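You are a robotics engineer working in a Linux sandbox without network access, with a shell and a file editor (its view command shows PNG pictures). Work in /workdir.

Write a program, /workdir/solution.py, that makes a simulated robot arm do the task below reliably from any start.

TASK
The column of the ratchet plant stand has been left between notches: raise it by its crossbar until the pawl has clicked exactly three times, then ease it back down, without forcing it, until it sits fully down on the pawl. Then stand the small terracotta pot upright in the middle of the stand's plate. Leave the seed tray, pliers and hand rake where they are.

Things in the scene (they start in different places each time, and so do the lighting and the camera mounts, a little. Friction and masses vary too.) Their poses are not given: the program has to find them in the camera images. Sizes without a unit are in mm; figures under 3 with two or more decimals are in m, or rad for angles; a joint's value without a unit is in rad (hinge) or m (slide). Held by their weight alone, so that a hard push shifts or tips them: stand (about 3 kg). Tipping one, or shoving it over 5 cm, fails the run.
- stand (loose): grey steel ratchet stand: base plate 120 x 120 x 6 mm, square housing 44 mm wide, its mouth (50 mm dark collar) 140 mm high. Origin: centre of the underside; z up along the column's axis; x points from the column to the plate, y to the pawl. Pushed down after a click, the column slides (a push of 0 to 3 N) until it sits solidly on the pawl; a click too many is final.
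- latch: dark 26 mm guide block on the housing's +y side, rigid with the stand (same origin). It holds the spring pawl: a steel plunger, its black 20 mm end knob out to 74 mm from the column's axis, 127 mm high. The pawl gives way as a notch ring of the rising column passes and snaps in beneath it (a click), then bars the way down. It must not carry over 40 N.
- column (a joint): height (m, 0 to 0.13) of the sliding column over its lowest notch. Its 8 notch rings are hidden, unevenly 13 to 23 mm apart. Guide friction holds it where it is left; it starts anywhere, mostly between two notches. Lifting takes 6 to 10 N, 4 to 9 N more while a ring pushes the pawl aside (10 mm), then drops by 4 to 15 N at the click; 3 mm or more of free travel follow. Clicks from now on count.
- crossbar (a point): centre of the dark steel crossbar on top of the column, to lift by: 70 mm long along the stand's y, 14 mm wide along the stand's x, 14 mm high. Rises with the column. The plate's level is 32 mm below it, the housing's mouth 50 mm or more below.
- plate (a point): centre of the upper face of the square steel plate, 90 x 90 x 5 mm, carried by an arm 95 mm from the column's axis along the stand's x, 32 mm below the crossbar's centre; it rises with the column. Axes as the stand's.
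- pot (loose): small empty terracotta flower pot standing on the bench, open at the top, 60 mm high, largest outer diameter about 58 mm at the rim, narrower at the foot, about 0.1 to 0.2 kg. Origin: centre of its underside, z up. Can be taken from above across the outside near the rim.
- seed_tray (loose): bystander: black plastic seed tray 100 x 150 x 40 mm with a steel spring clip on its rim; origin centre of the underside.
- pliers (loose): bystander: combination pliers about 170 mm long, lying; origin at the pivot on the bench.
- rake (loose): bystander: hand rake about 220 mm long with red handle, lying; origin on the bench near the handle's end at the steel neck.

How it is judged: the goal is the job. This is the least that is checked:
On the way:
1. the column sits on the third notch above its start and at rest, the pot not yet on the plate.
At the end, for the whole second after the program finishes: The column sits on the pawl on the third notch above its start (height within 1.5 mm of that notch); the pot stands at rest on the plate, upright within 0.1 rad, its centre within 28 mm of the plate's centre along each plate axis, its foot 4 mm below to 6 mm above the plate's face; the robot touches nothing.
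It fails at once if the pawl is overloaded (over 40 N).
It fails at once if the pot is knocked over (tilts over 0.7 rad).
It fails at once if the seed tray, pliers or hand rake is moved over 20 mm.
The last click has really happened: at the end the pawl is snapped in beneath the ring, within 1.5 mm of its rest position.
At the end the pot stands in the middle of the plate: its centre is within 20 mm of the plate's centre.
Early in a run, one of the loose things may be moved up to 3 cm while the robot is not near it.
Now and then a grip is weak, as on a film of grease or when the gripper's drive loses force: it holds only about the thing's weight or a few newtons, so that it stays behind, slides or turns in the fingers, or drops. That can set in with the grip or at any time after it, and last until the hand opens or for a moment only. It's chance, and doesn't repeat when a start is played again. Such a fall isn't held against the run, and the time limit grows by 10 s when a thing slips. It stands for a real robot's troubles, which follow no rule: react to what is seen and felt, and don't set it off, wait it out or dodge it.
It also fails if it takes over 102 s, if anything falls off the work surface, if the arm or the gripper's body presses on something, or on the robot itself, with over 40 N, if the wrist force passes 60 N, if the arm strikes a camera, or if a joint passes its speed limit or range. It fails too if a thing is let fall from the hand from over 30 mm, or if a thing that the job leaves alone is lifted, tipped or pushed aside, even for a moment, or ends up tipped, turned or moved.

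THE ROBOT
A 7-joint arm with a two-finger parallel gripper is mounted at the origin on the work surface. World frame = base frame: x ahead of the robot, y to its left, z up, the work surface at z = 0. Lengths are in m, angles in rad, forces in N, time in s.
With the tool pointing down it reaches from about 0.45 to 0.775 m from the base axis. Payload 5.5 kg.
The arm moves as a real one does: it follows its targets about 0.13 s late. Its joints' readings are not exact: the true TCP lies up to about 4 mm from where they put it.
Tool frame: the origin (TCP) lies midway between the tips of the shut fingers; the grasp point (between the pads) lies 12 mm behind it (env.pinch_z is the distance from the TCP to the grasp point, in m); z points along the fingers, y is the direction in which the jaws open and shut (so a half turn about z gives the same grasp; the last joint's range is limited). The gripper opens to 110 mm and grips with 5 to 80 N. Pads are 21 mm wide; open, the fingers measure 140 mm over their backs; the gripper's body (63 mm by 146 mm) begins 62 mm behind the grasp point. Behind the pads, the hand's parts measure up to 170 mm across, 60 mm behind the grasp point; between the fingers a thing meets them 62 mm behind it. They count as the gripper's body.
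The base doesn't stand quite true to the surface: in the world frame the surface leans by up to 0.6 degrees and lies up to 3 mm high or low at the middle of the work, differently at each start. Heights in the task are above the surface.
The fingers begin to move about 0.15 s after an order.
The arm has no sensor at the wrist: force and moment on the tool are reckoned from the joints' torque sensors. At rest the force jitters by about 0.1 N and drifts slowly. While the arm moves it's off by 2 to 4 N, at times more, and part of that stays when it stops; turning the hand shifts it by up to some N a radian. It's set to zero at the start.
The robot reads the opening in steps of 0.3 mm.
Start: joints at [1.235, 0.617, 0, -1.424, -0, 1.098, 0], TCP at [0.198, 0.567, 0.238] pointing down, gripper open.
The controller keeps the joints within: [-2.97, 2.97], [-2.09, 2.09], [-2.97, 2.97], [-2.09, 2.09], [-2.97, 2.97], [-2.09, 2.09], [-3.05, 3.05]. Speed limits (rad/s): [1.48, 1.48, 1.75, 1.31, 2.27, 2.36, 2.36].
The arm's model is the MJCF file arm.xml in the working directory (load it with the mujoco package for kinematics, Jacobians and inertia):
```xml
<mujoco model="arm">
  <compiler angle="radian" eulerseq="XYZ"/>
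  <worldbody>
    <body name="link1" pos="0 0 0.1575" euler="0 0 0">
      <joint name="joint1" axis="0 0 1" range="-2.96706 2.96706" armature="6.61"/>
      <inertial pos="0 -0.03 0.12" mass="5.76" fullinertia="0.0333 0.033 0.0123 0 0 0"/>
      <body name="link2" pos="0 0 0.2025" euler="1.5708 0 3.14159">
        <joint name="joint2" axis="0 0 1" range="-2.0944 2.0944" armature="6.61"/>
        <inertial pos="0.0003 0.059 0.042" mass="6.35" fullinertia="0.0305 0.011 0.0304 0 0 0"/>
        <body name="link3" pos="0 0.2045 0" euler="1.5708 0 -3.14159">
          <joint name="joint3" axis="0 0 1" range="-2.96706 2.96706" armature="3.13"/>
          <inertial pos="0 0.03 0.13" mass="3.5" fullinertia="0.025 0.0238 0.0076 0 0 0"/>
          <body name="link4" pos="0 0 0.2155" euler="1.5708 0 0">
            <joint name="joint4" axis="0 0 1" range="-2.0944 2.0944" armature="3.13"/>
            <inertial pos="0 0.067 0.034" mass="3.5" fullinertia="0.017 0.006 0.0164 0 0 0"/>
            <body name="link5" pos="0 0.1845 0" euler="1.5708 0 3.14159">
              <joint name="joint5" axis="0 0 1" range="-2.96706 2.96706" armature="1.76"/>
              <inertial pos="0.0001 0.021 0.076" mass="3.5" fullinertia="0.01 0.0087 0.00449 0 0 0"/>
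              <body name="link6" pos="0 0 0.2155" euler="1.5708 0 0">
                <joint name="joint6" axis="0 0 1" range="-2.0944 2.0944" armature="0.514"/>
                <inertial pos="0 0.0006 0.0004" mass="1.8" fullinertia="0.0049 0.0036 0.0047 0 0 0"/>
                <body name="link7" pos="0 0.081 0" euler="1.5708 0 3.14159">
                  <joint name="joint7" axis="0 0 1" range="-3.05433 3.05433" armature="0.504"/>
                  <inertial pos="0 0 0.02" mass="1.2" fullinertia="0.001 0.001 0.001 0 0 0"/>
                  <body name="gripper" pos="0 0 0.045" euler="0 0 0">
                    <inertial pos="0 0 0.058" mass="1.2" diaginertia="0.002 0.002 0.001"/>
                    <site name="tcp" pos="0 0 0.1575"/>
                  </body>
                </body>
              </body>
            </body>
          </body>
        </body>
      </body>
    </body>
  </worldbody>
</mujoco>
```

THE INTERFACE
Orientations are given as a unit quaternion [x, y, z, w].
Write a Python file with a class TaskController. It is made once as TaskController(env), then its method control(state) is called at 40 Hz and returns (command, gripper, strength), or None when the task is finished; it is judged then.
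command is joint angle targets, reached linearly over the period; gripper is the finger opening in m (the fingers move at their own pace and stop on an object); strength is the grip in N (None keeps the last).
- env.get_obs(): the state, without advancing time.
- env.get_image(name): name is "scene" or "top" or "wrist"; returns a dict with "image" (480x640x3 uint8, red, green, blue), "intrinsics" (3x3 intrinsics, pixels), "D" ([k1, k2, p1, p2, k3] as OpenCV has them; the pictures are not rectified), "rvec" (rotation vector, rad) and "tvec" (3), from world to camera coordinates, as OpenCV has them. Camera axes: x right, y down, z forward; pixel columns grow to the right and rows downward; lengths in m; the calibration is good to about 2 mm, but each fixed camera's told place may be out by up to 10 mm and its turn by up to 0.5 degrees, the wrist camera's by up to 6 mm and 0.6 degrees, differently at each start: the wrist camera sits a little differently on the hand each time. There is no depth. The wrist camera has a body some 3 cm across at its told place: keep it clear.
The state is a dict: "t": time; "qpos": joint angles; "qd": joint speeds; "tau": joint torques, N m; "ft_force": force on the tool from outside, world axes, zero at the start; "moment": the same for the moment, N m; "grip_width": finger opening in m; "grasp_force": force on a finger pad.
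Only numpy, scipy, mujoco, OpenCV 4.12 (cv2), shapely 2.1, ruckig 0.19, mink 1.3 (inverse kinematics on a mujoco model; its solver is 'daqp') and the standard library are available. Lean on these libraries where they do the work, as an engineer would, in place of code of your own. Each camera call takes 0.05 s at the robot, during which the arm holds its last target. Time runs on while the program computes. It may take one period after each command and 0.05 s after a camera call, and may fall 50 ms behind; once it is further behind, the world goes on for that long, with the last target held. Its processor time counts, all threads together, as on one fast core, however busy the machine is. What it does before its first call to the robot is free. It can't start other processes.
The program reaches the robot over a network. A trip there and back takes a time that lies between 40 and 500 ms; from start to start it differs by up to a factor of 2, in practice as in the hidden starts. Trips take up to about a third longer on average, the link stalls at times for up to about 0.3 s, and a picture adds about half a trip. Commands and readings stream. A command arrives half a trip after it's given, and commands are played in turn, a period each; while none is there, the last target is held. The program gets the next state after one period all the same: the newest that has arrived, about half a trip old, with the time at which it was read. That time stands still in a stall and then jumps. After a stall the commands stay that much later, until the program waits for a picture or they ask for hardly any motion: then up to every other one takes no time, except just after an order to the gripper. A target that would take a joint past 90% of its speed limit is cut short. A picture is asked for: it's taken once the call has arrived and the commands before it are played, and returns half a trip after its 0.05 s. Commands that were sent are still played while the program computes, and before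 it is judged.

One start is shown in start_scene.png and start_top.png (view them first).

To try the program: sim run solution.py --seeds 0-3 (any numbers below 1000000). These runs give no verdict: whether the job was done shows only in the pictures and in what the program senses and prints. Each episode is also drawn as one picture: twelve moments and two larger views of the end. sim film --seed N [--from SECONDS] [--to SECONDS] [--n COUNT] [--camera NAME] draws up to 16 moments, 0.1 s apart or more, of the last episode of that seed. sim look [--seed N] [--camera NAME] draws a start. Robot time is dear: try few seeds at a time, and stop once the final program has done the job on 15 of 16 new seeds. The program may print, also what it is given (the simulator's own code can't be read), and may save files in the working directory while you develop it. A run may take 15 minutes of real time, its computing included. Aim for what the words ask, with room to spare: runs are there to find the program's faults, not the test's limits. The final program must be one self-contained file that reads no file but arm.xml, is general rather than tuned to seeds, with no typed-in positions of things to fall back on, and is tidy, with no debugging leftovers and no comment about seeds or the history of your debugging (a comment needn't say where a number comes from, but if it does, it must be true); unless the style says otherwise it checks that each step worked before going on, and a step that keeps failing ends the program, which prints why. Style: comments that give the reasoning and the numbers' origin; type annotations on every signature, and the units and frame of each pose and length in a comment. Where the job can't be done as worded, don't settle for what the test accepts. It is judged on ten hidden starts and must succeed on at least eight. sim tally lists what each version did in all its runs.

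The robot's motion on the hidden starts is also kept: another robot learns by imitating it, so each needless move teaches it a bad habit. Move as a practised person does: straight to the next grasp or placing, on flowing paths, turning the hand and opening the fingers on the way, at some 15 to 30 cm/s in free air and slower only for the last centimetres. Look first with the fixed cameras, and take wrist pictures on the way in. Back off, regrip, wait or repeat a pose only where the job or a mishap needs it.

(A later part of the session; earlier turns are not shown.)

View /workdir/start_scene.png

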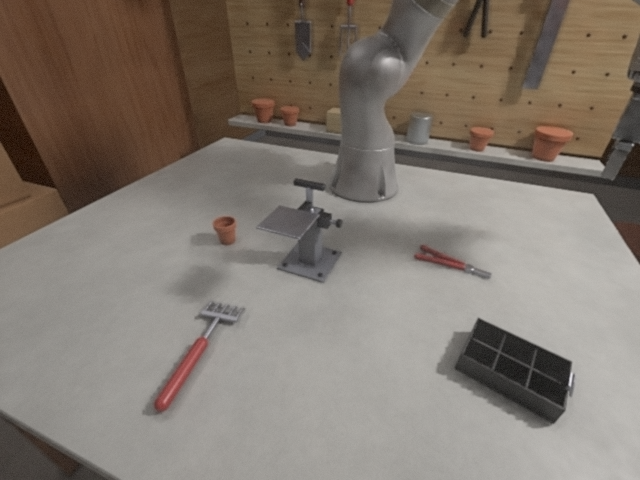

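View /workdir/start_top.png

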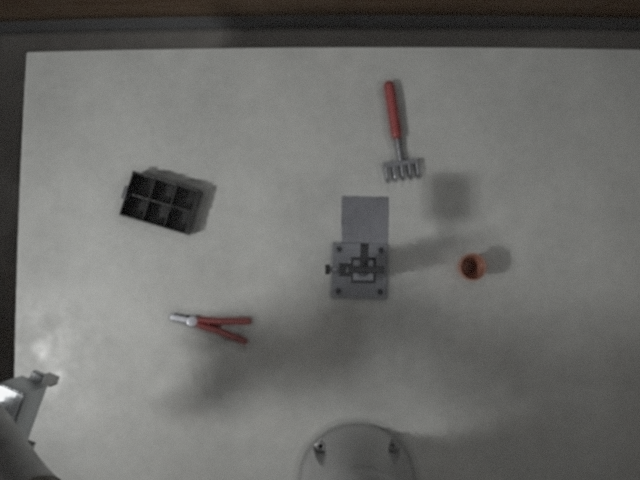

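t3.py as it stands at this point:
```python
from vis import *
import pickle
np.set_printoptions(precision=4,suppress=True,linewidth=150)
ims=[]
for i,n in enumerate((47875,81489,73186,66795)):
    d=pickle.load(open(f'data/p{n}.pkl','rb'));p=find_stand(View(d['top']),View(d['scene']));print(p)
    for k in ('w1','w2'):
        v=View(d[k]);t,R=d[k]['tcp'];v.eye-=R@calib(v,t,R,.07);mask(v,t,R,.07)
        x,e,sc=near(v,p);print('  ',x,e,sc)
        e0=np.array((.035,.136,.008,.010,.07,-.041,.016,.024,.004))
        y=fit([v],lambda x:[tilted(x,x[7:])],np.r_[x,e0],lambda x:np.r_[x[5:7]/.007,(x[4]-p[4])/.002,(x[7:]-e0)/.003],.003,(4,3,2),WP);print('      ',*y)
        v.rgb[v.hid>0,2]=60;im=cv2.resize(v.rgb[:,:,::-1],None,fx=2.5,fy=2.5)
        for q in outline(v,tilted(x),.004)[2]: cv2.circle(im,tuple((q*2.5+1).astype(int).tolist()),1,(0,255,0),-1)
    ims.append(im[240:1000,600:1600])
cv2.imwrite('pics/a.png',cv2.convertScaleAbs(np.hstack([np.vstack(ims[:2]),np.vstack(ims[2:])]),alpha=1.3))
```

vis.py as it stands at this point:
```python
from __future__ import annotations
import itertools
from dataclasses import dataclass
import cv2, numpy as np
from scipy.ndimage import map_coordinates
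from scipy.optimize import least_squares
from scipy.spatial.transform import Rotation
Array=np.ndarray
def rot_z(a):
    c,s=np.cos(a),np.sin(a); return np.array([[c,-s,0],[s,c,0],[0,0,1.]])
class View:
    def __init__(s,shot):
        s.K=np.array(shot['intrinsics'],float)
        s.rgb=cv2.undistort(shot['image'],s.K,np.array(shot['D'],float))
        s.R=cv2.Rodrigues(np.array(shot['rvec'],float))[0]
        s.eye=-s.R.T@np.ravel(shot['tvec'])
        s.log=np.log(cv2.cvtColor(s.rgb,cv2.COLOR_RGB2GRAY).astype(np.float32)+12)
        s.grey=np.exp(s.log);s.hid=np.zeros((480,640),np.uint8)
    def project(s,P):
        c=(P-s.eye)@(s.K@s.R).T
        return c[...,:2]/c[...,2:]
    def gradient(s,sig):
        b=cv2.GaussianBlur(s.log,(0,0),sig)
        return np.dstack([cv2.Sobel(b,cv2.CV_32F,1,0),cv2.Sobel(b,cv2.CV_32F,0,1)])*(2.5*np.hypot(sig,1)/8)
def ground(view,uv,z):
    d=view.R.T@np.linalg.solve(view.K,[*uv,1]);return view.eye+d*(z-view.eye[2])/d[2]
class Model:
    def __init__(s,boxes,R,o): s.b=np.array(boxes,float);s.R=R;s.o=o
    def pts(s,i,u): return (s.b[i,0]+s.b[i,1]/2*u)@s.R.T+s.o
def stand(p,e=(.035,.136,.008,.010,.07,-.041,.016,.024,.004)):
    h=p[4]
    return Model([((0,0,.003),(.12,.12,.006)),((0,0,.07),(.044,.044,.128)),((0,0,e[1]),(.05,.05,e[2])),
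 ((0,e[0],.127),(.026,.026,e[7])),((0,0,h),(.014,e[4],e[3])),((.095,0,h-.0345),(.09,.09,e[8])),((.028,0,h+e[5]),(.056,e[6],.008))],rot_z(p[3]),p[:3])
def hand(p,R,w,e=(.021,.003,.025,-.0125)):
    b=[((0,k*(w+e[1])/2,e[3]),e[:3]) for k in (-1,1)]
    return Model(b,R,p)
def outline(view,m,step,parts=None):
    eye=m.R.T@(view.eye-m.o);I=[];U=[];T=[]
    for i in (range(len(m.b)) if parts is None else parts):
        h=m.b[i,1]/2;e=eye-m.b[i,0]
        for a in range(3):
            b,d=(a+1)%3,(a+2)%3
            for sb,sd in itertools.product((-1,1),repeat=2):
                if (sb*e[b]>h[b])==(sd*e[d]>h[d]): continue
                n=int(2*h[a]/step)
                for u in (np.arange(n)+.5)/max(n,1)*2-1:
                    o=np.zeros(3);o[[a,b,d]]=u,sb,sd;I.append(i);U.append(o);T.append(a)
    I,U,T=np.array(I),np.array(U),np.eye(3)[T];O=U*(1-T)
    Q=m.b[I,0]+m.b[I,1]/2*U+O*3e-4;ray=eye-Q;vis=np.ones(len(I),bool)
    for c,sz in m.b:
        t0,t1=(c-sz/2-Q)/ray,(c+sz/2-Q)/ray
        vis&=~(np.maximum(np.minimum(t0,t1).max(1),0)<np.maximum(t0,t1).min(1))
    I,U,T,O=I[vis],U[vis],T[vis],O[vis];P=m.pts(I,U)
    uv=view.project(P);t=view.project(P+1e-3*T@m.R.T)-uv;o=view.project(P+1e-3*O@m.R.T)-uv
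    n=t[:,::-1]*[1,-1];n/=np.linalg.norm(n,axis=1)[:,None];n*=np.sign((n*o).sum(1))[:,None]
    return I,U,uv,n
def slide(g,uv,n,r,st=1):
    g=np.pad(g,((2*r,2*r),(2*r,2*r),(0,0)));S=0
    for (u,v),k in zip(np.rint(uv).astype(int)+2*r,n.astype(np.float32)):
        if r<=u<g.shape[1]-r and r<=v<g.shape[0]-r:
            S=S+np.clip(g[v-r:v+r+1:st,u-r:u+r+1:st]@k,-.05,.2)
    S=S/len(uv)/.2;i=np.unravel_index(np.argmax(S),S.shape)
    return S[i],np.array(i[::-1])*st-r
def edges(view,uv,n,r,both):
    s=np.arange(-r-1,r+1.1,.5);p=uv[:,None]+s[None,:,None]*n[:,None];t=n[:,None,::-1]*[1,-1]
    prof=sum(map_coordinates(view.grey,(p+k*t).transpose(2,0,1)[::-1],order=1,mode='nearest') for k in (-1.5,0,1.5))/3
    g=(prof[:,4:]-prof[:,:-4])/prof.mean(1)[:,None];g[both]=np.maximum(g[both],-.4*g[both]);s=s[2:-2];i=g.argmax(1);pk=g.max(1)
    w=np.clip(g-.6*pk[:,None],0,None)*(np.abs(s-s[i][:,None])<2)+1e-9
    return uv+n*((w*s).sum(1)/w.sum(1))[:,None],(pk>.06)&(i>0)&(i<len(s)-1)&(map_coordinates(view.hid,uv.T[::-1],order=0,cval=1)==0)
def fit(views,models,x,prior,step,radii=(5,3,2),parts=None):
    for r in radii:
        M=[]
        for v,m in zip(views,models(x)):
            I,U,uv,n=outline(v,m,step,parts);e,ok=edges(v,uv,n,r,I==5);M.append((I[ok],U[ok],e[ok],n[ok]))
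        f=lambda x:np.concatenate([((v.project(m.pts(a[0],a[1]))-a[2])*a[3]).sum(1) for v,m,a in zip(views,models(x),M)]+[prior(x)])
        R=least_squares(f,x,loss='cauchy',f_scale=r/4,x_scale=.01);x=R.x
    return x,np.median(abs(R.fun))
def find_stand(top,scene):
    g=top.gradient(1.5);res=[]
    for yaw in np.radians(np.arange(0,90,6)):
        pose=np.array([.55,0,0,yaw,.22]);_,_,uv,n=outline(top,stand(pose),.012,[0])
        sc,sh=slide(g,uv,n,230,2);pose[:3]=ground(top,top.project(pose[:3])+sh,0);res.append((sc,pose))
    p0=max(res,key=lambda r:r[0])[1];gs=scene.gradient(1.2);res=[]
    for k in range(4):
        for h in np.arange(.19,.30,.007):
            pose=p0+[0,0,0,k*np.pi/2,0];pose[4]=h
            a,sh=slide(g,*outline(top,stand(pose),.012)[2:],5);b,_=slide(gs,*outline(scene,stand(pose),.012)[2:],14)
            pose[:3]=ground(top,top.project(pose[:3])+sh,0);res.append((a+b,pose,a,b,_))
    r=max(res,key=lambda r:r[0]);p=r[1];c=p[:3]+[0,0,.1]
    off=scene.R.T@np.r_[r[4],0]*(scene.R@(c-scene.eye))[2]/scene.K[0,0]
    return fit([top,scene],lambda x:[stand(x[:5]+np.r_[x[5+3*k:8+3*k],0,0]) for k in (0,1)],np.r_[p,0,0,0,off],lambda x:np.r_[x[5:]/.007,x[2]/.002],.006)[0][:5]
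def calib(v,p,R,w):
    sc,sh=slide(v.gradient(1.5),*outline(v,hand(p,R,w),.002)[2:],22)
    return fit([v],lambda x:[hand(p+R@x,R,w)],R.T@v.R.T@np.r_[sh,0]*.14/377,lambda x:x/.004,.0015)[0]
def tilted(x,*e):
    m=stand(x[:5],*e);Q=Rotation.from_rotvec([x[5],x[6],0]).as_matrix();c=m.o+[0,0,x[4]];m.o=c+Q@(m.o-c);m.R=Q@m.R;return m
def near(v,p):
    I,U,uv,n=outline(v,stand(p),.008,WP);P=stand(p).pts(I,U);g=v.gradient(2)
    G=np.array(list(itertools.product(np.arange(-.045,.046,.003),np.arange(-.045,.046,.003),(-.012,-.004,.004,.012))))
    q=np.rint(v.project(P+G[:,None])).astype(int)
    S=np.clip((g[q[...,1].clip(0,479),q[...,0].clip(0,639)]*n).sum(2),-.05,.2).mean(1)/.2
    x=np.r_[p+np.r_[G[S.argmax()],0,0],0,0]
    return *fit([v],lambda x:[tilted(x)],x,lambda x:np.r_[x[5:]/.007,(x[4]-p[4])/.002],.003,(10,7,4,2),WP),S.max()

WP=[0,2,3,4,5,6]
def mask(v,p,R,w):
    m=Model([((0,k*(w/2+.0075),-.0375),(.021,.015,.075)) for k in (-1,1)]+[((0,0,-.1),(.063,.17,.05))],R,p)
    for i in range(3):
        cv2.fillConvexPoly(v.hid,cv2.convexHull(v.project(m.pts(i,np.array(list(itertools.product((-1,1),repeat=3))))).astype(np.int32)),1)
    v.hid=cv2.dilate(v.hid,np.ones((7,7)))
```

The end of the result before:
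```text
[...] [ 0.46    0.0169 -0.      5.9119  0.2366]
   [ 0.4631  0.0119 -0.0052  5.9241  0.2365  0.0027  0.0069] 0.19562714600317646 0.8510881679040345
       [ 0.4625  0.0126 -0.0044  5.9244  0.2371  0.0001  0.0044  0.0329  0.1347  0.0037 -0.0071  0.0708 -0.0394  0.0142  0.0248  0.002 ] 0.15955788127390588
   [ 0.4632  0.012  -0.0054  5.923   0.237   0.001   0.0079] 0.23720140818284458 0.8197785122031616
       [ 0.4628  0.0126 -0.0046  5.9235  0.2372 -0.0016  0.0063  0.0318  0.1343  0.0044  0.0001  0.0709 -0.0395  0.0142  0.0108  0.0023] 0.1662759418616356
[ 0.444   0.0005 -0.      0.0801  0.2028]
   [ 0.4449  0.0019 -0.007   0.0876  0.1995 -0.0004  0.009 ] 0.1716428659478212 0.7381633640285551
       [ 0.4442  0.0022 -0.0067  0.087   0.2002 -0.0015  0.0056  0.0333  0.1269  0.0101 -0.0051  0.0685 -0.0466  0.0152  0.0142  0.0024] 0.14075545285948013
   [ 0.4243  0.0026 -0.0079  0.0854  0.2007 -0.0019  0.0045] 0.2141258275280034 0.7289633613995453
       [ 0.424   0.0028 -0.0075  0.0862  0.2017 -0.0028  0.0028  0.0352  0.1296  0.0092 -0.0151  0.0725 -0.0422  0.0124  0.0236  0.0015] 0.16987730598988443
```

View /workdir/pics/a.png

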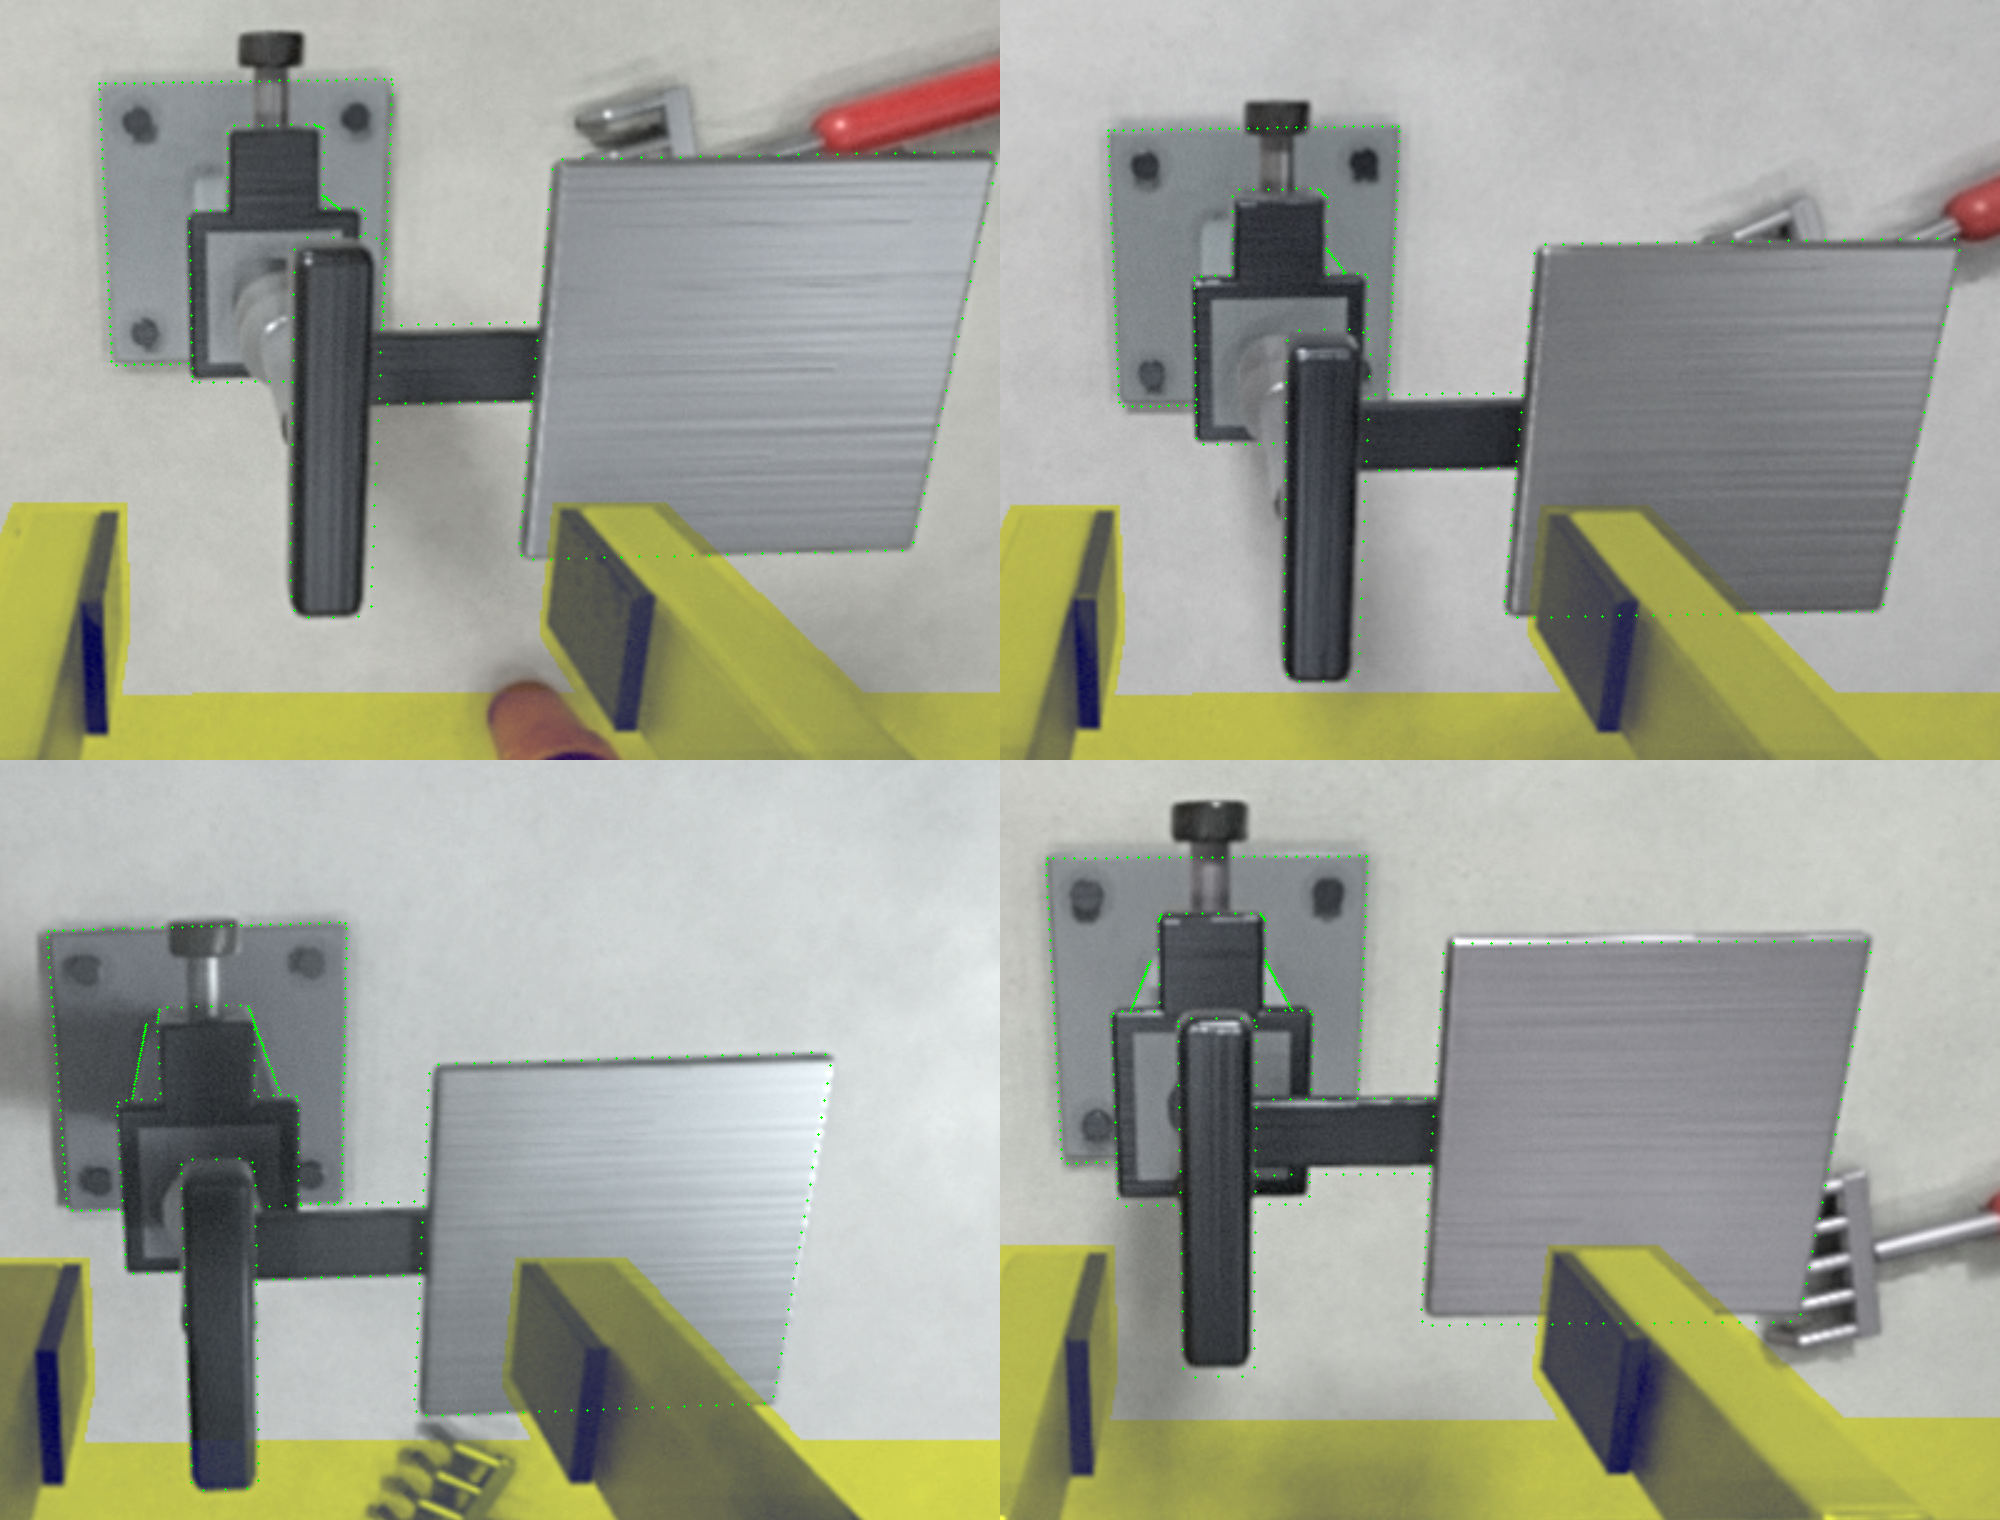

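```bash
cd /workdir; sed -i 's/e=(.035,.136,.008,.010,.07,-.041,.016,.024,.004)/e=(.033,.136,.004,.008,.069,-.039,.014,.022,.003)/; s/((0,0,-.1),(.063,.17,.05))/((0,0,-.1),(.05,.17,.05))/' vis.py
cat vis.py mot.py > probe2.py; cat >> probe2.py <<'E'
class TaskController(Base):
    def wv(s,k):
        v=s.shot(k);t,R=s.D[k]['tcp'];v.eye-=R@s.off;mask(v,t,R,s.w);return v
    def run(s):
        top=s.shot('top','top');sc=s.shot('scene','scene');v=s.shot('w0');s.off=calib(v,*s.D['w0']['tcp'],s.st['grip_width']);p=find_stand(top,sc)
        p[3]=(p[3]+np.pi)%(2*np.pi)-np.pi;s.w=.085
        G=lambda p,dz:np.r_[p[:2],p[2]+p[4]+dz,p[3]-np.pi/2]
        yield from s.move(G(p,.05),3);yield from s.wait(.3);p=near(s.wv('w1'),p)[0][:5];print(p)
        yield from s.move(G(p,-.0125),.8);yield from s.wait(.3);p=near(s.wv('w2'),p)[0][:5];print(p)
        yield from s.move(G(p,-.0125),.5)
        s.w=0;s.f=40
        yield from s.wait(1.6);s.shot('w3')
        for i in range(220):
            yield s.go(s.x+[0,0,.00025,0])
        yield from s.wait(.5);s.shot('w4');s.f=15
        for i in range(300):
            yield s.go(s.x-[0,0,.0001,0])
            if s.st['ft_force'][2]>8:break
        yield from s.wait(.7);s.shot('w5');s.w=.06;yield from s.wait(.8);s.shot('w6')
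E
sim run probe2.py --seeds 1-3
cat > plot.py <<'E'
import cv2,numpy as np
def plot(x,ys,W=950,H=330,title='',yl=None):
    im=np.full((H,W,3),255,np.uint8);lo,hi=yl or (min(map(np.min,ys)),max(map(np.max,ys)));a,b=x.min(),x.max()
    X=lambda v:40+(v-a)/(b-a)*(W-50);Y=lambda v:H-20-(v-lo)/(hi-lo+1e-9)*(H-30)
    def tk(a,b):
        s=10**np.floor(np.log10((b-a)/6));s*=max(k for k in (1,2,5) if (b-a)/s/k>=6);return np.arange(np.ceil(a/s)*s,b,s)
    for t in tk(a,b): cv2.line(im,(int(X(t)),0),(int(X(t)),H-20),(225,)*3);cv2.putText(im,'%g'%round(t,4),(int(X(t))-8,H-5),0,.4,(0,0,0))
    for t in tk(lo,hi): cv2.line(im,(40,int(Y(t))),(W,int(Y(t))),(225,)*3);cv2.putText(im,'%g'%round(t,4),(2,int(Y(t))+4),0,.4,(0,0,0))
    for y,c in zip(ys,[(0,0,220),(0,160,0),(220,0,0),(0,0,0),(200,0,200),(0,160,220)]): cv2.polylines(im,[np.c_[X(x),Y(y)].astype(np.int32)],False,c,1,cv2.LINE_AA)
    cv2.putText(im,title,(50,15),0,.5,(0,0,0));return im
E
cat > t4.py <<'E'
from plot import *
import pickle
R=[];I=[]
for n in (81489,73186,66795):
    d=pickle.load(open(f'data/p{n}.pkl','rb'));L=d['log'];L=L[L[:,0]>d['w2']['st']['t']]
    R.append(plot(L[:,0],[L[:,4],L[:,5],L[:,6],(L[:,3]-L[30,3])*300,L[:,7]*200,L[:,8]/2],1900,480));I.append(np.hstack([d[k]['image'][40:,160:,::-1] for k in ('w2','w3','w4','w5')]))
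cv2.imwrite('pics/a.png',np.vstack(R));cv2.imwrite('pics/b.png',cv2.convertScaleAbs(np.vstack(I),alpha=1.3))
E
python t4.py
```

View /workdir/pics/a.png

View /workdir/pics/b.png

```text
seed 1: ran (18.87 s, 1.04 s of it while the program computed)
  peaks (forces smoothed over 0.04 s; joint_speed as a share of its limit): {'wrist_N': 24.65, 'joint_speed': 0.39}
  printed:
    [ 0.48698319  0.11163929 -0.00539373  0.41908824  0.21761927]
    [ 0.47820955  0.09302308 -0.00526056  0.41693241  0.21771652]
    data/p81489.pkl
seed 2: ran (20.77 s, 0.69 s of it while the program computed)
  peaks (forces smoothed over 0.04 s; joint_speed as a share of its limit): {'wrist_N': 31.72, 'joint_speed': 0.46}
  printed:
    [ 0.4630165   0.01209094 -0.00497793 -0.36032145  0.2372846 ]
    [ 0.46316535  0.01236908 -0.00475541 -0.36083702  0.23713251]
    data/p73186.pkl
seed 3: ran (24.46 s, 1.02 s of it while the program computed)
  peaks (forces smoothed over 0.04 s; joint_speed as a share of its limit): {'wrist_N': 31.57, 'joint_speed': 0.48}
  printed:
    [ 0.44441342  0.00475528 -0.00779428  0.0867266   0.20127887]
    [ 0.42453075  0.00530449 -0.00723262  0.08573659  0.20085202]
    data/p66795.pkl
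seed 1 drawn, picture: /workdir/pics/film_15_1.png
seed 2 drawn, picture: /workdir/pics/film_15_2.png
seed 3 drawn, picture: /workdir/pics/film_15_3.png
3 run
```

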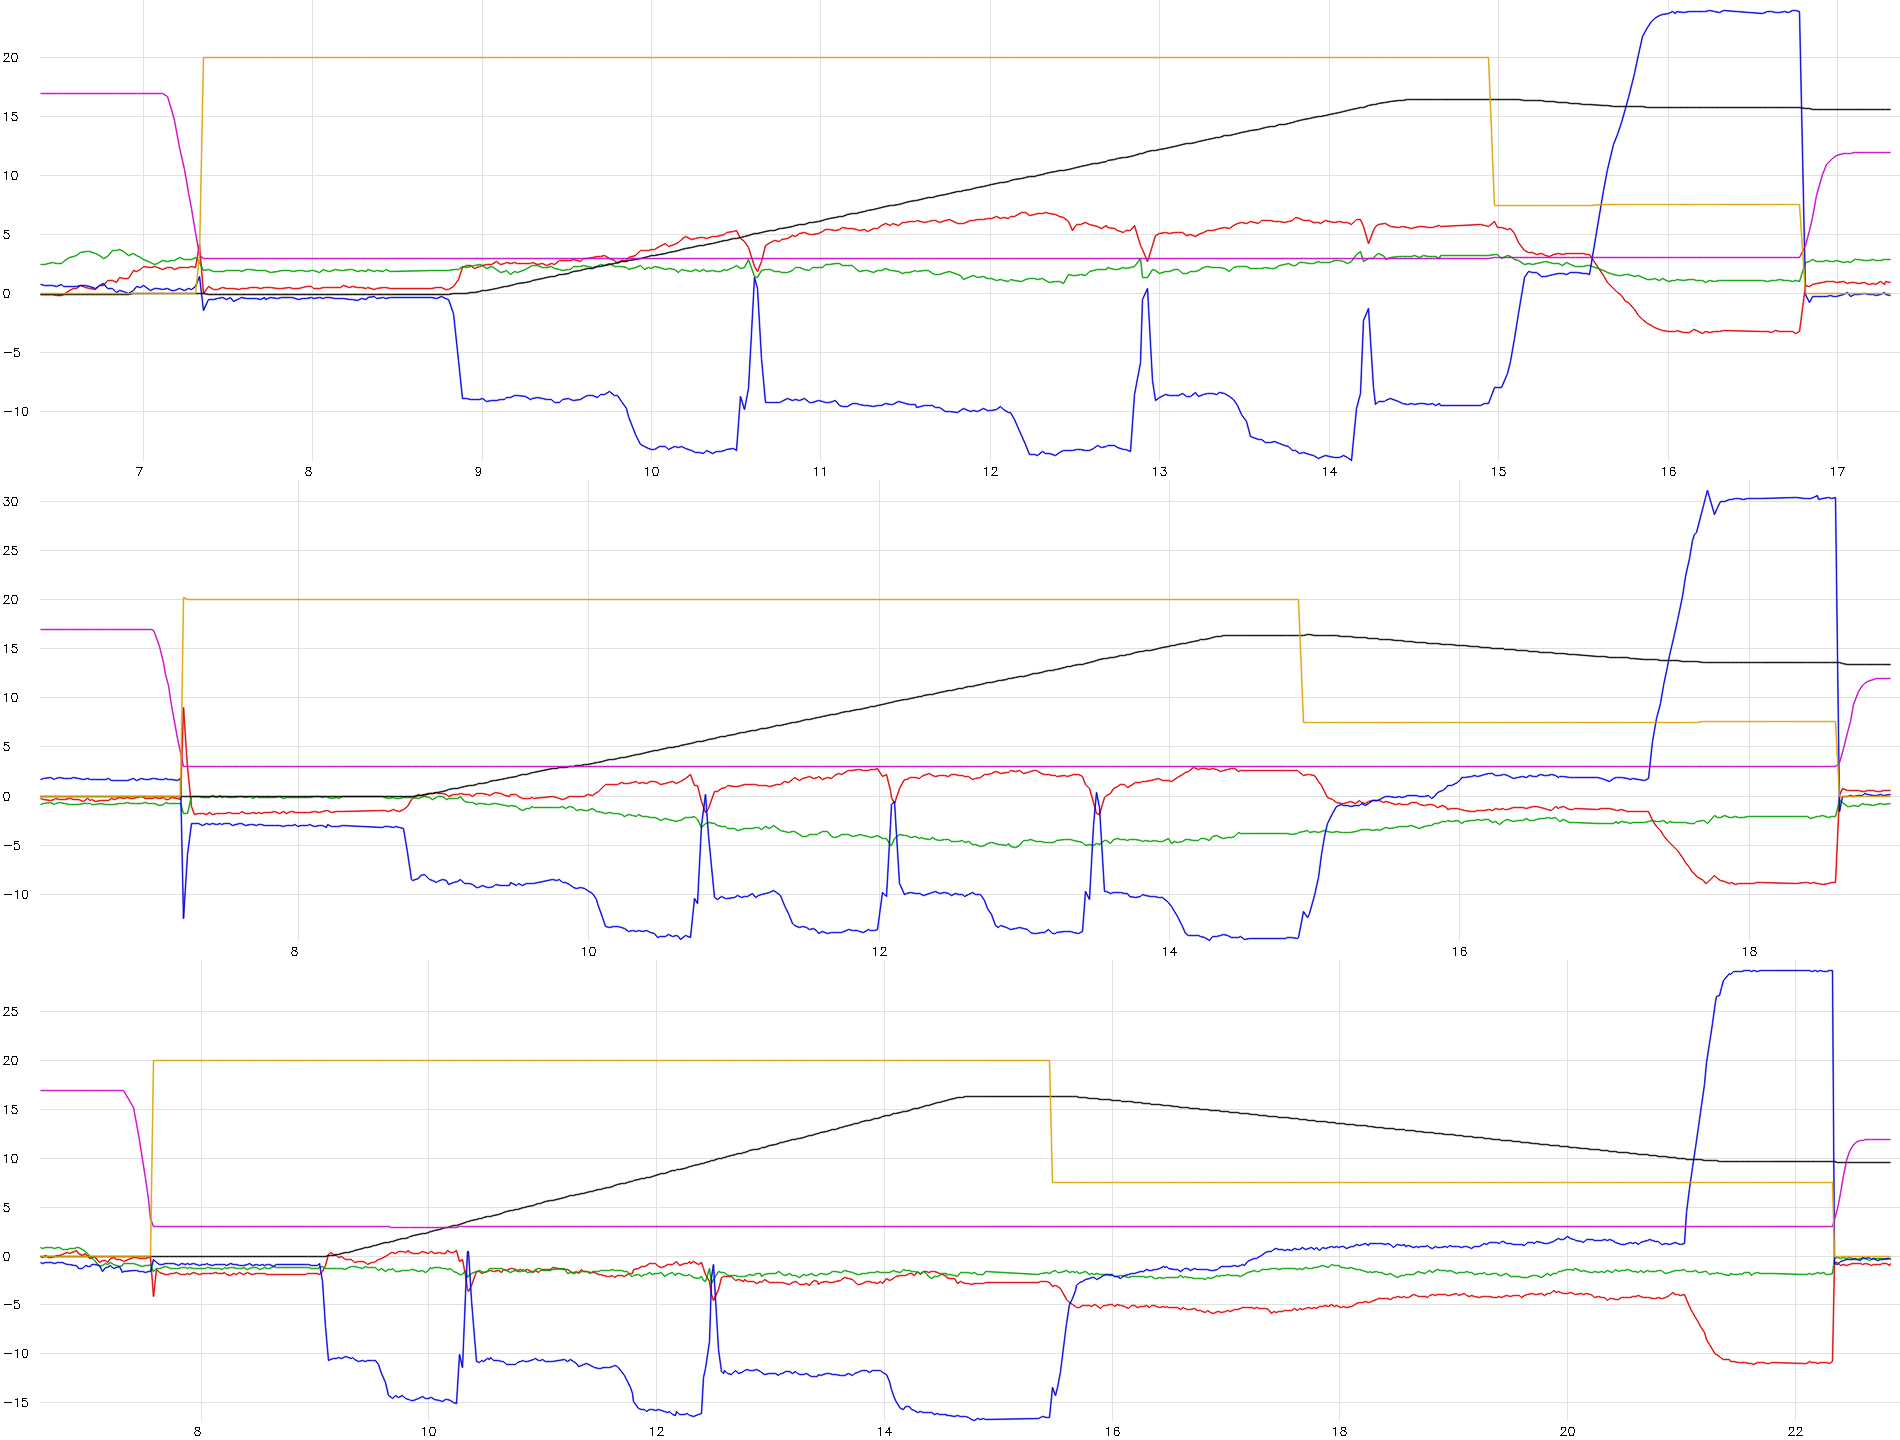

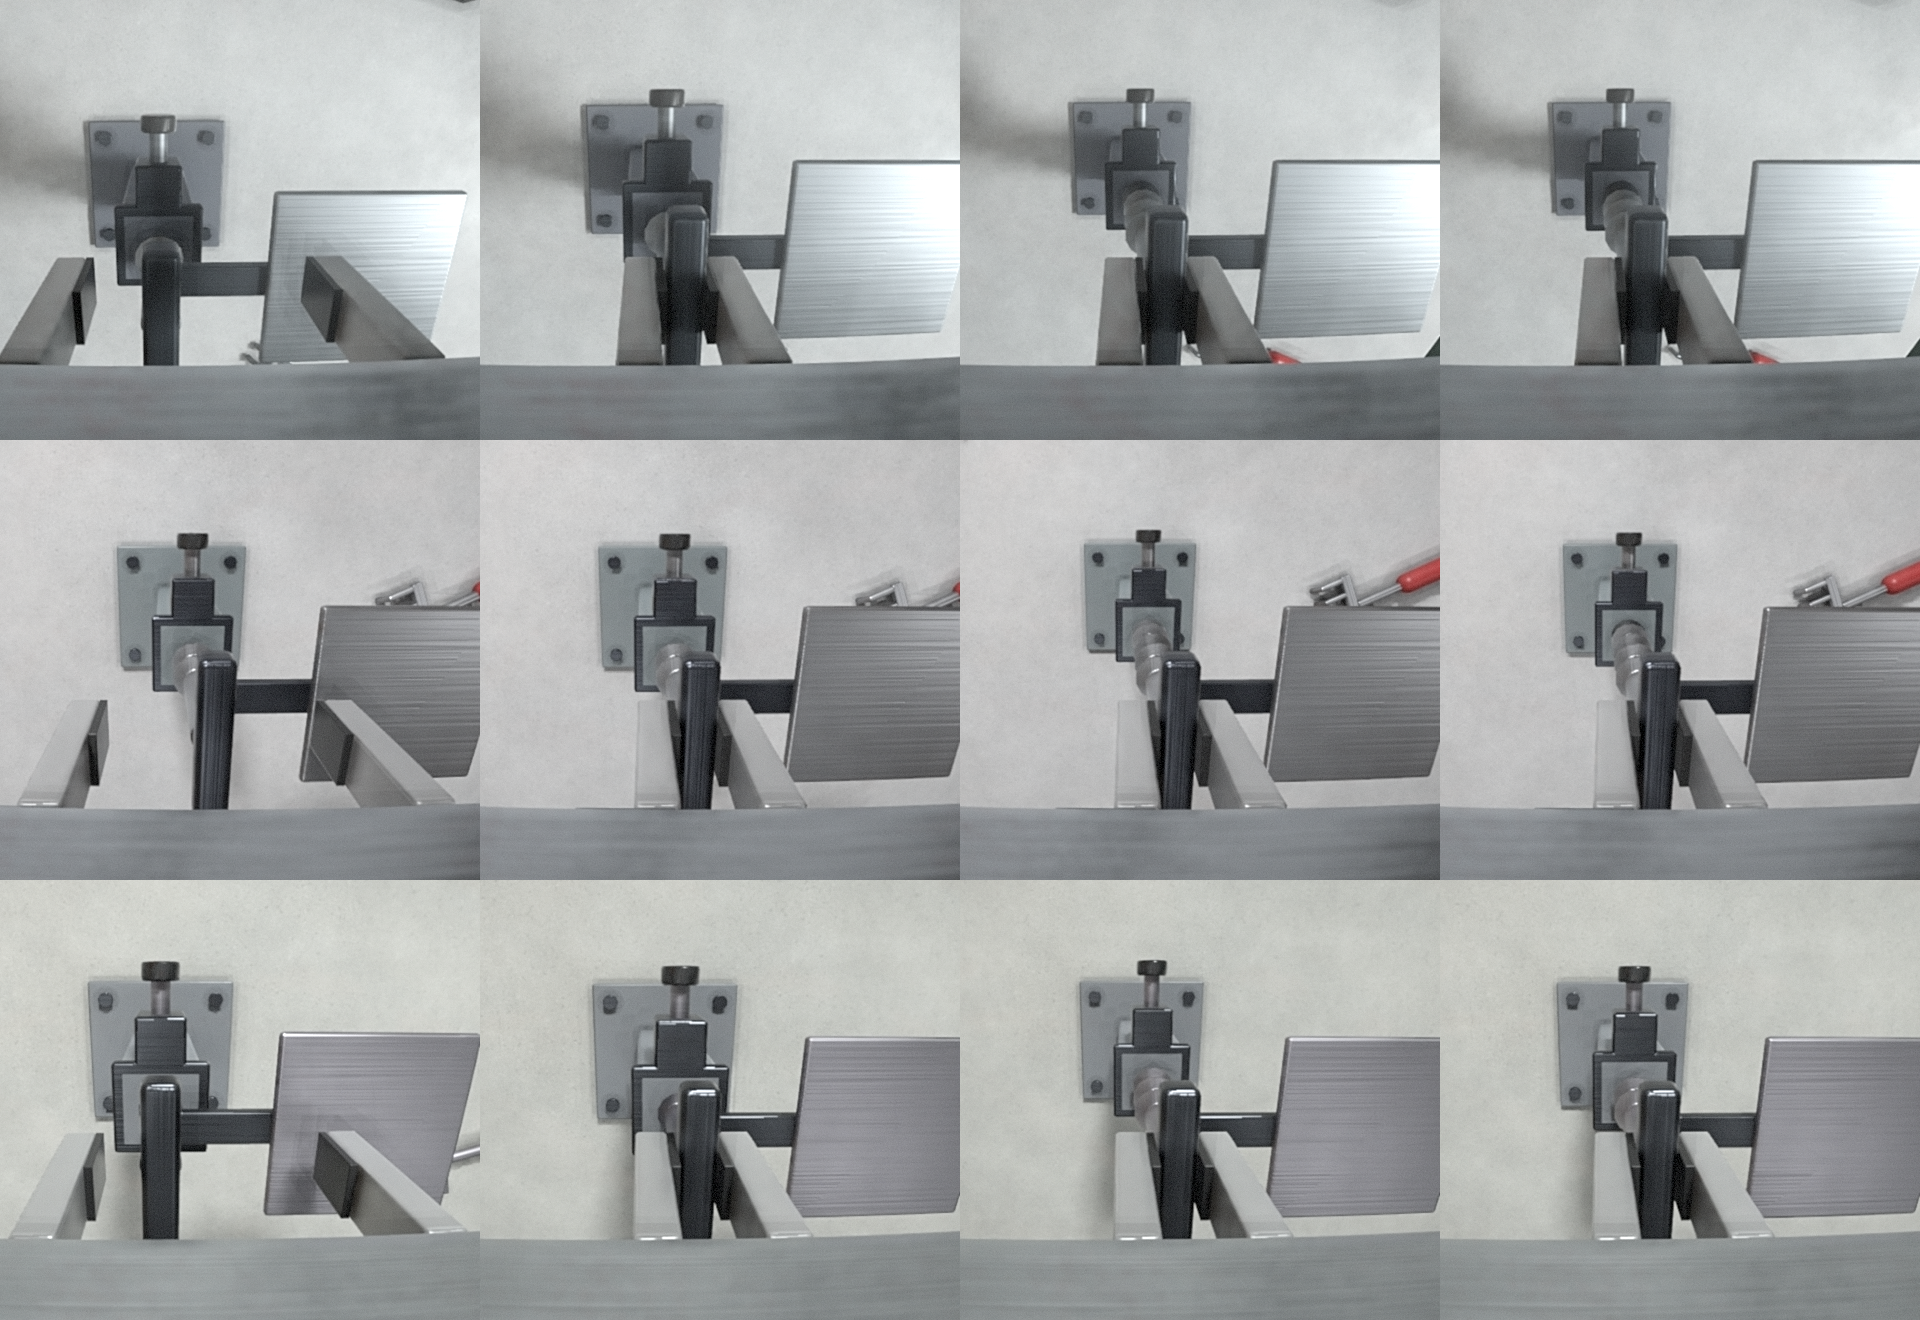

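```bash
cd /workdir; cat > t5.py <<'E'
from vis import *
import pickle
np.set_printoptions(precision=4,suppress=True,linewidth=170)
for n in (81489,73186,66795):
    d=pickle.load(open(f'data/p{n}.pkl','rb'));p=find_stand(View(d['top']),View(d['scene']));off=calib(View(d['w0']),*d['w0']['tcp'],.1106);z0=None
    for k in ('w1','w2','w3','w4','w5','w6'):
        v=View(d[k]);t,R=d[k]['tcp'];v.eye-=R@off;mask(v,t,R,d[k]['st']['grip_width'])
        if k>'w2': p[4]+=t[2]-z0
        z0=t[2];x,e,sc=near(v,p);p=x[:5].copy();m=tilted(x)
        ys=np.arange(.055,.09,.00025);pr=np.mean([map_coordinates(v.grey,v.project(np.c_[ys*0+a,ys,ys*0+.135]@m.R.T+m.o).T[::-1],order=1) for a in np.linspace(-.006,.006,7)],0);g=pr[4:]-pr[:-4]
        print(k,x,'bar-tcp',round((p[2]+p[4]-t[2])*1000,2),round(sc,2),'knob',ys[2:-2][g.argmax()].round(4),d[k]['st']['grip_width'])
    L=d['log'];L=L[L[:,0]>d['w3']['st']['t']];i=np.where(np.diff(L[:,6])>2.5)[0][0];print(np.c_[(L[i-3:i+12,3]-L[0,3])*1000,L[i-3:i+12,6]].T.round(1));print(np.c_[(L[:24,3]-L[0,3])*1000,L[:24,6]].T.round(1))
    U=L[L[:,0]<d['w4']['st']['t']];print((U[np.where(np.diff(U[:,6])>2.5)[0],3]-L[0,3])*1000,(L[np.argmax(L[:,6]>6),3]-L[0,3])*1000)
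ims=[]
for i in range(8):
    d=pickle.load(open(f'data/s{i}.pkl','rb'));f=cv2.GaussianBlur(View(d['top']).rgb.astype(np.float32),(0,0),1);c=(f[...,0]-f[...,1])/(f.sum(2)+30);c-=np.median(c)
    ims.append(np.dstack([c>.03,c>.05,c>.08])[50:350,300:600]*255)
cv2.imwrite('pics/a.png',np.vstack([np.hstack(ims[:4]),np.hstack(ims[4:])]).astype(np.uint8))
E
python t5.py
```

View /workdir/pics/a.png

```text
w1 [ 0.487   0.1117 -0.0053  0.419   0.2176 -0.0078  0.0225] bar-tcp -54.09 0.59 knob 0.074 0.08492999999999999
w2 [ 0.4782  0.093  -0.0052  0.4169  0.2177 -0.0072  0.0201] bar-tcp 12.77 0.62 knob 0.074 0.08492999999999999
w3 [ 0.4786  0.0937 -0.0054  0.4177  0.2182 -0.0071  0.0223] bar-tcp 12.89 0.58 knob 0.0738 0.014899999999999998
w4 [ 0.479   0.094  -0.0056  0.4156  0.2728 -0.0088  0.0213] bar-tcp 12.47 0.6 knob 0.0738 0.014899999999999998
w5 [ 0.4791  0.0939 -0.0055  0.4159  0.2709 -0.0089  0.0216] bar-tcp 12.77 0.6 knob 0.0738 0.015198
w6 [ 0.479   0.0939 -0.0054  0.4162  0.2712 -0.0087  0.0211] bar-tcp 13.79 0.58 knob 0.0738 0.05989799999999999
[[ 15.1  15.2  15.6  15.7  16.   16.3  16.5  17.   17.2  17.4  17.6  17.8  18.   18.4  18.4]
 [-13.3 -13.2 -13.1 -13.3  -8.7  -9.8  -8.    1.4   0.5  -5.5  -9.2  -9.2  -9.2  -9.2  -9.1]]
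[[ 0.   0.   0.   0.   0.   0.   0.   0.1  0.2  0.4  0.5  0.7  0.9  1.1  1.4  1.7  1.9  2.1  2.2  2.5  2.7  2.9  3.4  3.6]
 [-0.3 -0.4 -0.2 -0.4 -0.5 -1.7 -5.6 -8.9 -8.9 -8.9 -8.9 -8.9 -8.9 -9.1 -9.  -9.  -9.  -8.9 -8.8 -8.8 -8.6 -8.6 -8.7 -9. ]]
[15.7356 16.5391 38.9015 39.1816 39.5626 51.9781 52.5637] 53.20801775243539
w1 [ 0.463   0.0121 -0.0049  5.9229  0.2373 -0.0005  0.0072] bar-tcp -53.39 0.84 knob 0.074 0.08492999999999999
w2 [ 0.4632  0.0124 -0.0047  5.9223  0.2371 -0.0051  0.0097] bar-tcp 12.61 0.68 knob 0.0748 0.08492999999999999
w3 [ 0.4642  0.012  -0.0049  5.9211  0.2372 -0.002   0.0085] bar-tcp 12.59 0.7 knob 0.0743 0.014899999999999998
w4 [ 0.4641  0.0117 -0.0049  5.9216  0.2919 -0.0002  0.0069] bar-tcp 12.56 0.65 knob 0.076 0.014899999999999998
w5 [ 0.4641  0.0116 -0.005   5.9213  0.2834  0.003   0.0056] bar-tcp 13.18 0.68 knob 0.074 0.015198
w6 [ 0.464   0.0116 -0.0049  5.9218  0.2836  0.0035  0.0052] bar-tcp 14.3 0.67 knob 0.0738 0.05989799999999999
[[ 17.1  17.3  17.6  18.   18.2  18.5  18.8  19.1  19.1  19.4  19.8  19.9  20.2  20.5  20.6]
 [-14.3 -14.6 -14.2 -14.4 -10.4 -10.9  -3.    0.2   0.2  -4.  -10.3 -10.5 -10.3 -10.4 -10.4]]
[[ 0.  -0.  -0.  -0.   0.   0.   0.   0.   0.1  0.1  0.3  0.4  0.6  0.9  1.2  1.4  1.5  1.8  2.1  2.2  2.5  2.8  3.   3.3]
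 [-3.2 -3.2 -3.1 -3.2 -3.1 -3.2 -3.3 -5.7 -8.5 -8.6 -8.4 -8.1 -8.  -8.5 -8.6 -8.8 -8.7 -8.5 -8.6 -9.  -8.8 -8.7 -8.5 -8.9]]
[17.9507 18.4997 18.7781 30.8631 31.4975 44.9283 45.479  45.7587] 46.338863928967186
w1 [ 0.4444  0.0048 -0.0077  0.0869  0.2013 -0.0121  0.0055] bar-tcp -58.99 0.75 knob 0.0738 0.08492999999999999
w2 [ 0.4245  0.0053 -0.0072  0.0857  0.2009 -0.0147  0.0026] bar-tcp 12.67 0.65 knob 0.0743 0.08492999999999999
w3 [ 0.4263  0.0023 -0.0078  0.0884  0.1987  0.0013  0.0105] bar-tcp 9.86 0.63 knob 0.0763 0.014899999999999998
w4 [ 0.426   0.0022 -0.0069  0.0881  0.2523  0.0009  0.009 ] bar-tcp 9.59 0.7 knob 0.0798 0.014899999999999998
w5 [ 0.4253  0.0055 -0.0069  0.0847  0.2329 -0.0133  0.0064] bar-tcp 12.52 0.69 knob 0.0743 0.015198
w6 [ 0.4242  0.0051 -0.0074  0.0853  0.233  -0.0106  0.0014] bar-tcp 12.52 0.66 knob 0.0745 0.05989799999999999
[[  9.9  10.2  10.4  10.7  10.9  11.2  11.5  11.8  11.9  12.2  12.5  12.8  12.9  13.1  13.5]
 [-14.7 -14.8 -15.  -15.1 -10.1 -11.4  -3.9   0.4   0.5  -4.5 -10.8 -10.9 -10.7 -10.8 -10.5]]
[[  0.    0.    0.    0.    0.   -0.    0.    0.    0.1   0.2   0.3   0.5   0.7   0.9   1.2   1.4   1.6   1.7   1.9   2.3   2.6   2.8   3.    3.3]
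 [ -0.9  -0.8  -0.9  -0.9  -0.9  -0.8  -2.6  -7.2 -10.7 -10.6 -10.5 -10.5 -10.4 -10.4 -10.3 -10.4 -10.5 -10.4 -10.6 -10.8 -10.7 -10.8 -10.7 -10.7]]
[10.6505 11.1908 11.4545 31.612  31.9671 32.4139] 33.10644253081133
```

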